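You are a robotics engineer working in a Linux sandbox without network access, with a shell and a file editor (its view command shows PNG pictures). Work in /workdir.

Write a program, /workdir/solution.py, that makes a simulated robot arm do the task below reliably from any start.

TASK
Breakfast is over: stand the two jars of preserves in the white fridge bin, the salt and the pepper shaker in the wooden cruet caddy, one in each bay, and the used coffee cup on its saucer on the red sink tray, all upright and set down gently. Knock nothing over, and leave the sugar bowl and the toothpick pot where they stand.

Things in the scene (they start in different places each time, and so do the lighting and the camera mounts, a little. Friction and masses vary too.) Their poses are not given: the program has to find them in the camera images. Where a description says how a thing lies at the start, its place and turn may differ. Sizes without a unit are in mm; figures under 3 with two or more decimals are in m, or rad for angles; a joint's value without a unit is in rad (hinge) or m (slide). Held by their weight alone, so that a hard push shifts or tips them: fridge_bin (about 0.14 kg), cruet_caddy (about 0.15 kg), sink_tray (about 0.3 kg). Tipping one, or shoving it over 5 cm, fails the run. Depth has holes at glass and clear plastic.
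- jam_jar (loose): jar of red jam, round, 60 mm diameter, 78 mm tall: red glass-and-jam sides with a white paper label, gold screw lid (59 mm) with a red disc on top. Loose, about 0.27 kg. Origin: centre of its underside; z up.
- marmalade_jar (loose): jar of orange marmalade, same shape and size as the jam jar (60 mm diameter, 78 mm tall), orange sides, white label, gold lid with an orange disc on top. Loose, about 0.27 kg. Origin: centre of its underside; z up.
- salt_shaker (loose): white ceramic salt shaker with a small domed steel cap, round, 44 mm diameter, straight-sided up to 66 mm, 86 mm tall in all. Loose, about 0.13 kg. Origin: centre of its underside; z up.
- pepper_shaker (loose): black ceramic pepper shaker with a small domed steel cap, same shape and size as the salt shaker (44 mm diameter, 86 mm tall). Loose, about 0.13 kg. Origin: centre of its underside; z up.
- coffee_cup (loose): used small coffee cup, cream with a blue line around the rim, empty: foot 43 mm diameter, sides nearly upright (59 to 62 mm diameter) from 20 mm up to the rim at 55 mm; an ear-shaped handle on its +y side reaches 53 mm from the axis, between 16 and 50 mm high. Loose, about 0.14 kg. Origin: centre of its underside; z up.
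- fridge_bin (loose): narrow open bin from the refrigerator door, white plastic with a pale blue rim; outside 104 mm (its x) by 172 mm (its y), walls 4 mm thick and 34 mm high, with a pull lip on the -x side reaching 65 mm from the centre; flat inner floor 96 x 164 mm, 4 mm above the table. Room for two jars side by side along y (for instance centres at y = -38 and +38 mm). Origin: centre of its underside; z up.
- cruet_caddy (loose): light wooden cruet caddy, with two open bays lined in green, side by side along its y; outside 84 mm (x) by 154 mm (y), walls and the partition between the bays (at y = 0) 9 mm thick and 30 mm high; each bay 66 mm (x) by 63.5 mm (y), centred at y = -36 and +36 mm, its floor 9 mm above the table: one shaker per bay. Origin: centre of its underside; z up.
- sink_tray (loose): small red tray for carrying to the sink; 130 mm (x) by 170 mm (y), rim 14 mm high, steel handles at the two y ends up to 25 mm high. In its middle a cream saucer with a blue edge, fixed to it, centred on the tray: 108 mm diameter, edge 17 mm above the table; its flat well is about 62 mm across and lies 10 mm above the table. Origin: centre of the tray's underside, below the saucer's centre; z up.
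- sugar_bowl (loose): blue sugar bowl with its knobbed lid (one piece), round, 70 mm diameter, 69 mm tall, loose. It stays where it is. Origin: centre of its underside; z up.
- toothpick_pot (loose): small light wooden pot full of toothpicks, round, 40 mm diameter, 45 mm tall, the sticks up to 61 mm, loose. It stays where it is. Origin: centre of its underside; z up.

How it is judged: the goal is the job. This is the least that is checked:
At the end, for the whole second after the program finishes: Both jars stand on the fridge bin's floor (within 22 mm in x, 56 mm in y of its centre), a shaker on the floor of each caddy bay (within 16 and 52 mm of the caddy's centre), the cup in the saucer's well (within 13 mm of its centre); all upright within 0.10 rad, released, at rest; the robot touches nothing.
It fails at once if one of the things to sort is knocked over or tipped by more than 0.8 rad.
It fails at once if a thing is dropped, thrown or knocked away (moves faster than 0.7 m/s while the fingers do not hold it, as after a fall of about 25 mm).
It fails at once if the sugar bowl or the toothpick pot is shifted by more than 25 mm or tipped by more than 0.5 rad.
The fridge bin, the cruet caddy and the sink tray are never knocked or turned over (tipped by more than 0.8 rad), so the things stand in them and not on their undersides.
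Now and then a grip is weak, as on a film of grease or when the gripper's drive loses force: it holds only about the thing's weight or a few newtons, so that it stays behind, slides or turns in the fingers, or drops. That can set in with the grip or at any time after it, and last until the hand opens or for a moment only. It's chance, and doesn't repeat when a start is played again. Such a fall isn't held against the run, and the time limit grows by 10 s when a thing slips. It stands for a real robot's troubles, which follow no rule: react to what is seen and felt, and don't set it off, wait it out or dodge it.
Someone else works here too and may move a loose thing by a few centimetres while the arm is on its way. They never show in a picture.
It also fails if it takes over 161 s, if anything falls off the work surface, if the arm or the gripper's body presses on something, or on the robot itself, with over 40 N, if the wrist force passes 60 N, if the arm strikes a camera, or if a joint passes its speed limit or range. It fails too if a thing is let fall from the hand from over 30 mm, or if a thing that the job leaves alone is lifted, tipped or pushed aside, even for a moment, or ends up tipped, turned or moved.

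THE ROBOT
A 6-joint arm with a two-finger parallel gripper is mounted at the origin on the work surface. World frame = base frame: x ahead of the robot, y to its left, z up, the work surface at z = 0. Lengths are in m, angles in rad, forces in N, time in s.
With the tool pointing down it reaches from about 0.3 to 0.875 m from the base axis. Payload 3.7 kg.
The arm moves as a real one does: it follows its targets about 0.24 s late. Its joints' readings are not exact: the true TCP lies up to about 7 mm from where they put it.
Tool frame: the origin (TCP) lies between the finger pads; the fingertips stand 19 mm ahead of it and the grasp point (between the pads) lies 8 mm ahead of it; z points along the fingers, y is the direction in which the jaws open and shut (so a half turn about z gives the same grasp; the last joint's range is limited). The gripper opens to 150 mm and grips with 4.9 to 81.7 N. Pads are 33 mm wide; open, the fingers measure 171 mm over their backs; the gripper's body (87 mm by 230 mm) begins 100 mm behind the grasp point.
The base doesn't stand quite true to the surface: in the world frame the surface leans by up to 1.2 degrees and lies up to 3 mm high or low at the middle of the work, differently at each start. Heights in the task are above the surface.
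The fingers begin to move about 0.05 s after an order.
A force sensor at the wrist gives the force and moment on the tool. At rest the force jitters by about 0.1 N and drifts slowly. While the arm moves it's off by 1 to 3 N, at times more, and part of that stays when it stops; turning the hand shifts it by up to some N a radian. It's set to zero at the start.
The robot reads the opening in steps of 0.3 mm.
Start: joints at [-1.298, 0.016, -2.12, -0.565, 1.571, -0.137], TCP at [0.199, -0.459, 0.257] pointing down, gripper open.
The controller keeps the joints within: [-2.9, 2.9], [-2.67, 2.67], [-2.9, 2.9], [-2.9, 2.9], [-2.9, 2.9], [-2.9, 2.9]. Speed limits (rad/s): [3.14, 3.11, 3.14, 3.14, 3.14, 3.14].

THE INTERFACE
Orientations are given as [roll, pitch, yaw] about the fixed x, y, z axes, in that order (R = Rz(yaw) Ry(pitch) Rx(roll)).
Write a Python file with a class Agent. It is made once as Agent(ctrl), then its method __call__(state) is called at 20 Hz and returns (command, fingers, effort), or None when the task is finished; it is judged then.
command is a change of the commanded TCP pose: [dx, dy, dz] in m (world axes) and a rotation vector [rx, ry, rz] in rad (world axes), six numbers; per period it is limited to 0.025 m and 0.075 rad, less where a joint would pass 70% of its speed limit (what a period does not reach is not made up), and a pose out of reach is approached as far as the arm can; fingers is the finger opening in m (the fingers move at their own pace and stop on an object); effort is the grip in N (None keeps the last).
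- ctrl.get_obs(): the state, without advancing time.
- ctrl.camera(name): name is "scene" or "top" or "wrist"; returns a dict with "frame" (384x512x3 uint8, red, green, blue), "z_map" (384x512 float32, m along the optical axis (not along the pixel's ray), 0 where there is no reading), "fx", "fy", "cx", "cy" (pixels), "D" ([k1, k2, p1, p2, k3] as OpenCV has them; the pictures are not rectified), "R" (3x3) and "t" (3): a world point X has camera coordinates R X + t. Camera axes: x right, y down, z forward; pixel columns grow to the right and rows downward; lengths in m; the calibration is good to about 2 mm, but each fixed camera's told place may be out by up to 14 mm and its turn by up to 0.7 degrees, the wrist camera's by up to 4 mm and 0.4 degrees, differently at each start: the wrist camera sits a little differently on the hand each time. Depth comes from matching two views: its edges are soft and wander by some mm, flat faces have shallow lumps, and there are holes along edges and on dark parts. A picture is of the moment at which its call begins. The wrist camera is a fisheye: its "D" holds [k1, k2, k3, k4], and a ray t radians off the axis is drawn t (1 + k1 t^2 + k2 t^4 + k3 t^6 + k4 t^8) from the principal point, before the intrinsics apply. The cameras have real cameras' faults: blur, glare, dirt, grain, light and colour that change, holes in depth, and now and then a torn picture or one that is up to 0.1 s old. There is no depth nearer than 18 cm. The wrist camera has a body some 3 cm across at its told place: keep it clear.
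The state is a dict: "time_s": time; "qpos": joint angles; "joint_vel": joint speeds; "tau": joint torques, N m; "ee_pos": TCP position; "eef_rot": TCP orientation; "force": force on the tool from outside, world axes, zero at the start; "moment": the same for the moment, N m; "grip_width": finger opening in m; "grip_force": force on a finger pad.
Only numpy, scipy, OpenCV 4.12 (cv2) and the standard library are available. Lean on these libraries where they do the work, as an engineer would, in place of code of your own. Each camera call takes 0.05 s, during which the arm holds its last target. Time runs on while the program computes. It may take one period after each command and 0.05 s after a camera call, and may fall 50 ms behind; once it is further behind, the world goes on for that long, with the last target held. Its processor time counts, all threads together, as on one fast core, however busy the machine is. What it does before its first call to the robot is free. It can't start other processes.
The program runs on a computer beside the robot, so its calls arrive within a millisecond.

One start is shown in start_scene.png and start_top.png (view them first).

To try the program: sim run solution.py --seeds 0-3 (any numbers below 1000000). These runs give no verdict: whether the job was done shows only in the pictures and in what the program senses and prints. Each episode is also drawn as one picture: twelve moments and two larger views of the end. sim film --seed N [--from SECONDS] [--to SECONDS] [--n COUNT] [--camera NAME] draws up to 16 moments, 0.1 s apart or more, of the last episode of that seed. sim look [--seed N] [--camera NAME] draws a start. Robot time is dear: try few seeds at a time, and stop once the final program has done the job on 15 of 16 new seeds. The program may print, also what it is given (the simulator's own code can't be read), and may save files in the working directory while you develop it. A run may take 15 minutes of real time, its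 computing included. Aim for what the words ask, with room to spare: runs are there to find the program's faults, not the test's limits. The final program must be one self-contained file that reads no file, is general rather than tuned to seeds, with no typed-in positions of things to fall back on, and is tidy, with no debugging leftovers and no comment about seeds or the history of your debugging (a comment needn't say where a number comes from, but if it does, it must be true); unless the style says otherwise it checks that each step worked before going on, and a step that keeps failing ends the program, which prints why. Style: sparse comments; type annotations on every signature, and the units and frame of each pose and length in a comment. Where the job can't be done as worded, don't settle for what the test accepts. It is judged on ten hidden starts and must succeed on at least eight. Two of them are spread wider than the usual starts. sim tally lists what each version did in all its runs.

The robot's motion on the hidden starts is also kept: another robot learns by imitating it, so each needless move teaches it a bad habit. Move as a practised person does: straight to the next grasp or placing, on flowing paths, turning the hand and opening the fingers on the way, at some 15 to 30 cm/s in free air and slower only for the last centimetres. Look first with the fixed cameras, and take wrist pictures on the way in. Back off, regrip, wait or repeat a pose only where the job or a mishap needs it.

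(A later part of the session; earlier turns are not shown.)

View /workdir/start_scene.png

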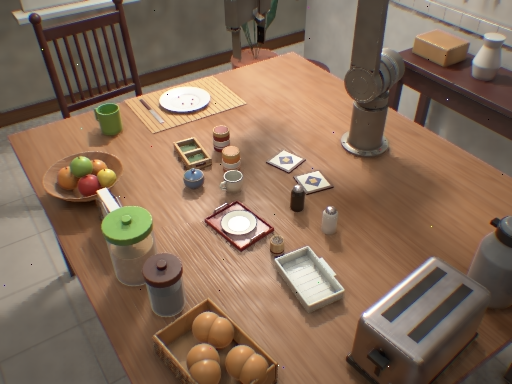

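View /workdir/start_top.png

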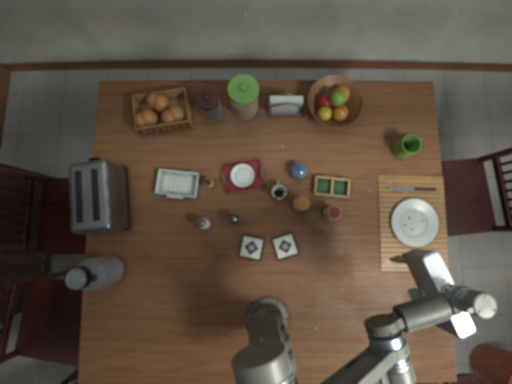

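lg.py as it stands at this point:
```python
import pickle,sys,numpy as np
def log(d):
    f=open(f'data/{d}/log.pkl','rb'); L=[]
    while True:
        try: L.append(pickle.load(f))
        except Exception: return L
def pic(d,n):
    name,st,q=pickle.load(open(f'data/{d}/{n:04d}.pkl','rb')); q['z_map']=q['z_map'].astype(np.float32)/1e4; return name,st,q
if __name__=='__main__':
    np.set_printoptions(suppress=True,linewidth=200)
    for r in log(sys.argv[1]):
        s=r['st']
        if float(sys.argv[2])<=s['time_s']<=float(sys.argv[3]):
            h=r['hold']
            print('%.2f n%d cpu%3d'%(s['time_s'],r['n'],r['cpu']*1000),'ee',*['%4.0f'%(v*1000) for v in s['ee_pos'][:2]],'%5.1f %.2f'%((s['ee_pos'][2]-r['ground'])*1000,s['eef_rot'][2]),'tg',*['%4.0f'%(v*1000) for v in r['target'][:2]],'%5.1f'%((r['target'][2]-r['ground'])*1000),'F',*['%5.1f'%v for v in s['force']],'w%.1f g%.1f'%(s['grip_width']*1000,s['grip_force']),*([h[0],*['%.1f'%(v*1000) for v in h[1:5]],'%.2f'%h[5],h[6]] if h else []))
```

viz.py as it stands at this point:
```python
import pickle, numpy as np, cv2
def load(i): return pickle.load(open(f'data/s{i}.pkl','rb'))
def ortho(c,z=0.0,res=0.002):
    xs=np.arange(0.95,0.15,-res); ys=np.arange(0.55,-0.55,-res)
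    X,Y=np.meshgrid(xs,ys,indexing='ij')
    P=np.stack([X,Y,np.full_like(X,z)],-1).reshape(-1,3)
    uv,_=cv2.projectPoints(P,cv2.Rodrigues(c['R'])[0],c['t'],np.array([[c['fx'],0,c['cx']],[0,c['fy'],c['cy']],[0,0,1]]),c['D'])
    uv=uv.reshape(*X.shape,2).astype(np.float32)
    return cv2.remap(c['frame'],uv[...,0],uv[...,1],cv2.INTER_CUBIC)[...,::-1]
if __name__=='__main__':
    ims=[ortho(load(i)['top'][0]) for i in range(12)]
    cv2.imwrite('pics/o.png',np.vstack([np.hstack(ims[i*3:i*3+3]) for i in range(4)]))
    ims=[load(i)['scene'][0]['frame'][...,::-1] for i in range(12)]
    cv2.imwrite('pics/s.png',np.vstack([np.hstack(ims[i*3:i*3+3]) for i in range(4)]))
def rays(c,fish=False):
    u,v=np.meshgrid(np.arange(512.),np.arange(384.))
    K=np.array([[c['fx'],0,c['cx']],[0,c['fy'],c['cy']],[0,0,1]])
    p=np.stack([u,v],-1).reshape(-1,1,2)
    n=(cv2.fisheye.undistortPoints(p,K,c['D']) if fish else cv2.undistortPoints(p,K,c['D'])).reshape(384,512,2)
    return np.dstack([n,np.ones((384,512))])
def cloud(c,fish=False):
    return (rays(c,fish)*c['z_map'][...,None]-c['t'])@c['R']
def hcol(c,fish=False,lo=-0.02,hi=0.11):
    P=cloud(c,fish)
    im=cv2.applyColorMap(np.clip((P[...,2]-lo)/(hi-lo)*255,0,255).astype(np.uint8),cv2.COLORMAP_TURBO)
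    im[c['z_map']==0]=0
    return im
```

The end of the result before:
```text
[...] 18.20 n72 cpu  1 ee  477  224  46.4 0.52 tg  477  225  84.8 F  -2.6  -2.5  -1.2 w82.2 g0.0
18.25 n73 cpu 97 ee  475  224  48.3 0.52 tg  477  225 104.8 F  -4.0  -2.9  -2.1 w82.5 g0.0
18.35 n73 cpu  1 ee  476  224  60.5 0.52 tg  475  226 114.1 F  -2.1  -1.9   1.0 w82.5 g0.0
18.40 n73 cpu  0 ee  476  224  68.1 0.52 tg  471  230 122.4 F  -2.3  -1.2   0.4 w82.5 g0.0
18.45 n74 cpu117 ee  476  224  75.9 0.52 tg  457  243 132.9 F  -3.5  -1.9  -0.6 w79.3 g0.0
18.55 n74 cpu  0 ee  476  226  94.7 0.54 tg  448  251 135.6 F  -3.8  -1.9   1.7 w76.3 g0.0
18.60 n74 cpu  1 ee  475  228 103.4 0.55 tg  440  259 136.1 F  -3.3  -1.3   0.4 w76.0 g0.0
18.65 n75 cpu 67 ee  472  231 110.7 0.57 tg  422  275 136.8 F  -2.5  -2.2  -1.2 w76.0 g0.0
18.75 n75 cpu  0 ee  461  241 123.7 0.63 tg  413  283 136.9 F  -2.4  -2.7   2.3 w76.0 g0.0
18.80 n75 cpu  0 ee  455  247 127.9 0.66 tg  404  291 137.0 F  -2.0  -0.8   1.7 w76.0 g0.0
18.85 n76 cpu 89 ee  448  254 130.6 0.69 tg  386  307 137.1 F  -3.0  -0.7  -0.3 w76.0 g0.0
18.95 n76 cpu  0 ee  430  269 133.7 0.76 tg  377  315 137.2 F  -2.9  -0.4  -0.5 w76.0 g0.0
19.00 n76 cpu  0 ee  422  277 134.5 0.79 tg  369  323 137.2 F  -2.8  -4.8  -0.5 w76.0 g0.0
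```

```bash
cd /workdir; cat > t3.py <<'E'
from lg import *
from viz import hcol
import cv2
L=log('r799115'); n=0
for r in L:
    if r['n']!=n:
        n=r['n']; t=r['st']['time_s']
        if 14<t<19: print('%.2f'%t,n,r['target'].round(3),round(r['ground'],4))
        if t>28: print('%.2f'%t,n,[(k,(p*[1000,1000,1]).round(1).tolist(),round(s,1)) for k,p,s,_ in r['things'] if k in('jar','bin')])
ims=[]
for i in (16,37,63,69,70,n-8):
    _,st,c=pic('r799115',i); ims.append(np.hstack([cv2.resize(c['frame'],None,fx=2,fy=2)[...,::-1],hcol(c,True,-0.01,0.13)]))
cv2.imwrite('pics/o.png',np.vstack([np.hstack(ims[i*2:i*2+2]) for i in range(3)]))
E
python3 t3.py
```

View /workdir/pics/o.png

```text
14.05 61 [0.466 0.066 0.048 0.523] 0.0027
14.25 62 [0.466 0.066 0.044 0.523] 0.0027
15.00 63 [0.466 0.066 0.062 0.523] 0.0029
15.20 64 [0.466 0.068 0.093 0.524] 0.003
15.40 65 [0.468 0.095 0.111 0.524] 0.0036
15.60 66 [0.472 0.143 0.108 0.524] 0.0044
15.80 67 [0.475 0.19  0.106 0.524] 0.005
16.00 68 [0.477 0.219 0.101 0.524] 0.0052
16.20 69 [0.477 0.225 0.076 0.524] 0.0048
16.40 70 [0.477 0.225 0.063 0.524] 0.0044
16.60 71 [0.477 0.225 0.059 0.524] 0.0042
18.05 72 [0.477 0.225 0.069 0.524] 0.0042
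18.25 73 [0.477 0.225 0.109 0.524] 0.0042
18.45 74 [0.457 0.243 0.138 0.643] 0.0047
18.65 75 [0.422 0.275 0.142 0.8  ] 0.0056
18.85 76 [0.386 0.307 0.144 0.889] 0.0065
28.05 113 [('jar', [574.2, -241.6, -0.0], 10.4), ('jar', [347.3, 236.3, 0.0], 26.6), ('bin', [583.5, -204.2, 6.0], 15.8)]
28.25 114 [('jar', [574.2, -241.6, -0.0], 10.4), ('jar', [347.3, 236.3, 0.0], 26.6), ('bin', [583.5, -204.2, 6.0], 15.8)]
28.45 115 [('jar', [574.2, -241.6, -0.0], 10.4), ('jar', [347.3, 236.3, 0.0], 26.6), ('bin', [583.5, -204.2, 6.0], 15.8)]
28.65 116 [('jar', [574.2, -241.6, -0.0], 10.4), ('jar', [347.3, 236.3, 0.0], 26.6), ('bin', [583.5, -204.2, 6.0], 15.8)]
28.85 117 [('jar', [574.2, -241.6, -0.0], 10.4), ('jar', [347.3, 236.3, 0.0], 26.6), ('bin', [583.5, -204.2, 6.0], 15.8)]
29.05 118 [('jar', [574.2, -241.6, -0.0], 10.4), ('jar', [347.3, 236.3, 0.0], 26.6), ('bin', [583.5, -205.5, 6.0], 29.1)]
29.25 119 [('jar', [574.2, -241.6, -0.0], 10.4), ('jar', [347.3, 236.3, 0.0], 26.6), ('bin', [583.6, -205.6, 6.0], 29.2)]
29.45 120 [('jar', [574.2, -241.6, -0.0], 10.4), ('jar', [347.3, 236.3, 0.0], 26.6), ('bin', [583.8, -205.7, 6.0], 29.4)]
29.65 121 [('jar', [574.2, -241.6, -0.0], 10.4), ('jar', [347.3, 236.3, 0.0], 26.6), ('bin', [583.8, -206.0, 6.0], 29.6)]
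29.85 122 [('jar', [574.2, -241.6, -0.0], 10.4), ('jar', [347.3, 236.3, 0.0], 26.6), ('bin', [582.7, -206.1, 6.0], 29.9)]
30.05 123 [('jar', [574.2, -241.6, -0.0], 10.4), ('jar', [347.3, 236.3, 0.0], 26.6), ('bin', [582.7, -206.1, 6.0], 30.1)]
31.05 124 [('jar', [587.4, -190.5, -0.0], 31.1), ('jar', [593.6, -168.6, -0.0], 31.1), ('bin', [582.7, -206.1, 6.0], 31.1)]
31.25 125 [('jar', [589.8, -183.0, -0.0], 31.2), ('jar', [593.7, -168.5, -0.0], 31.2), ('bin', [582.9, -206.1, 6.0], 31.2)]
31.45 126 [('jar', [592.1, -175.6, -0.0], 31.4), ('jar', [593.6, -168.5, -0.0], 31.4), ('bin', [582.8, -206.1, 6.0], 31.4)]
31.65 127 [('jar', [593.0, -170.9, -0.0], 31.6), ('jar', [593.3, -168.2, -0.0], 31.6), ('bin', [582.8, -206.1, 6.0], 31.6)]
```

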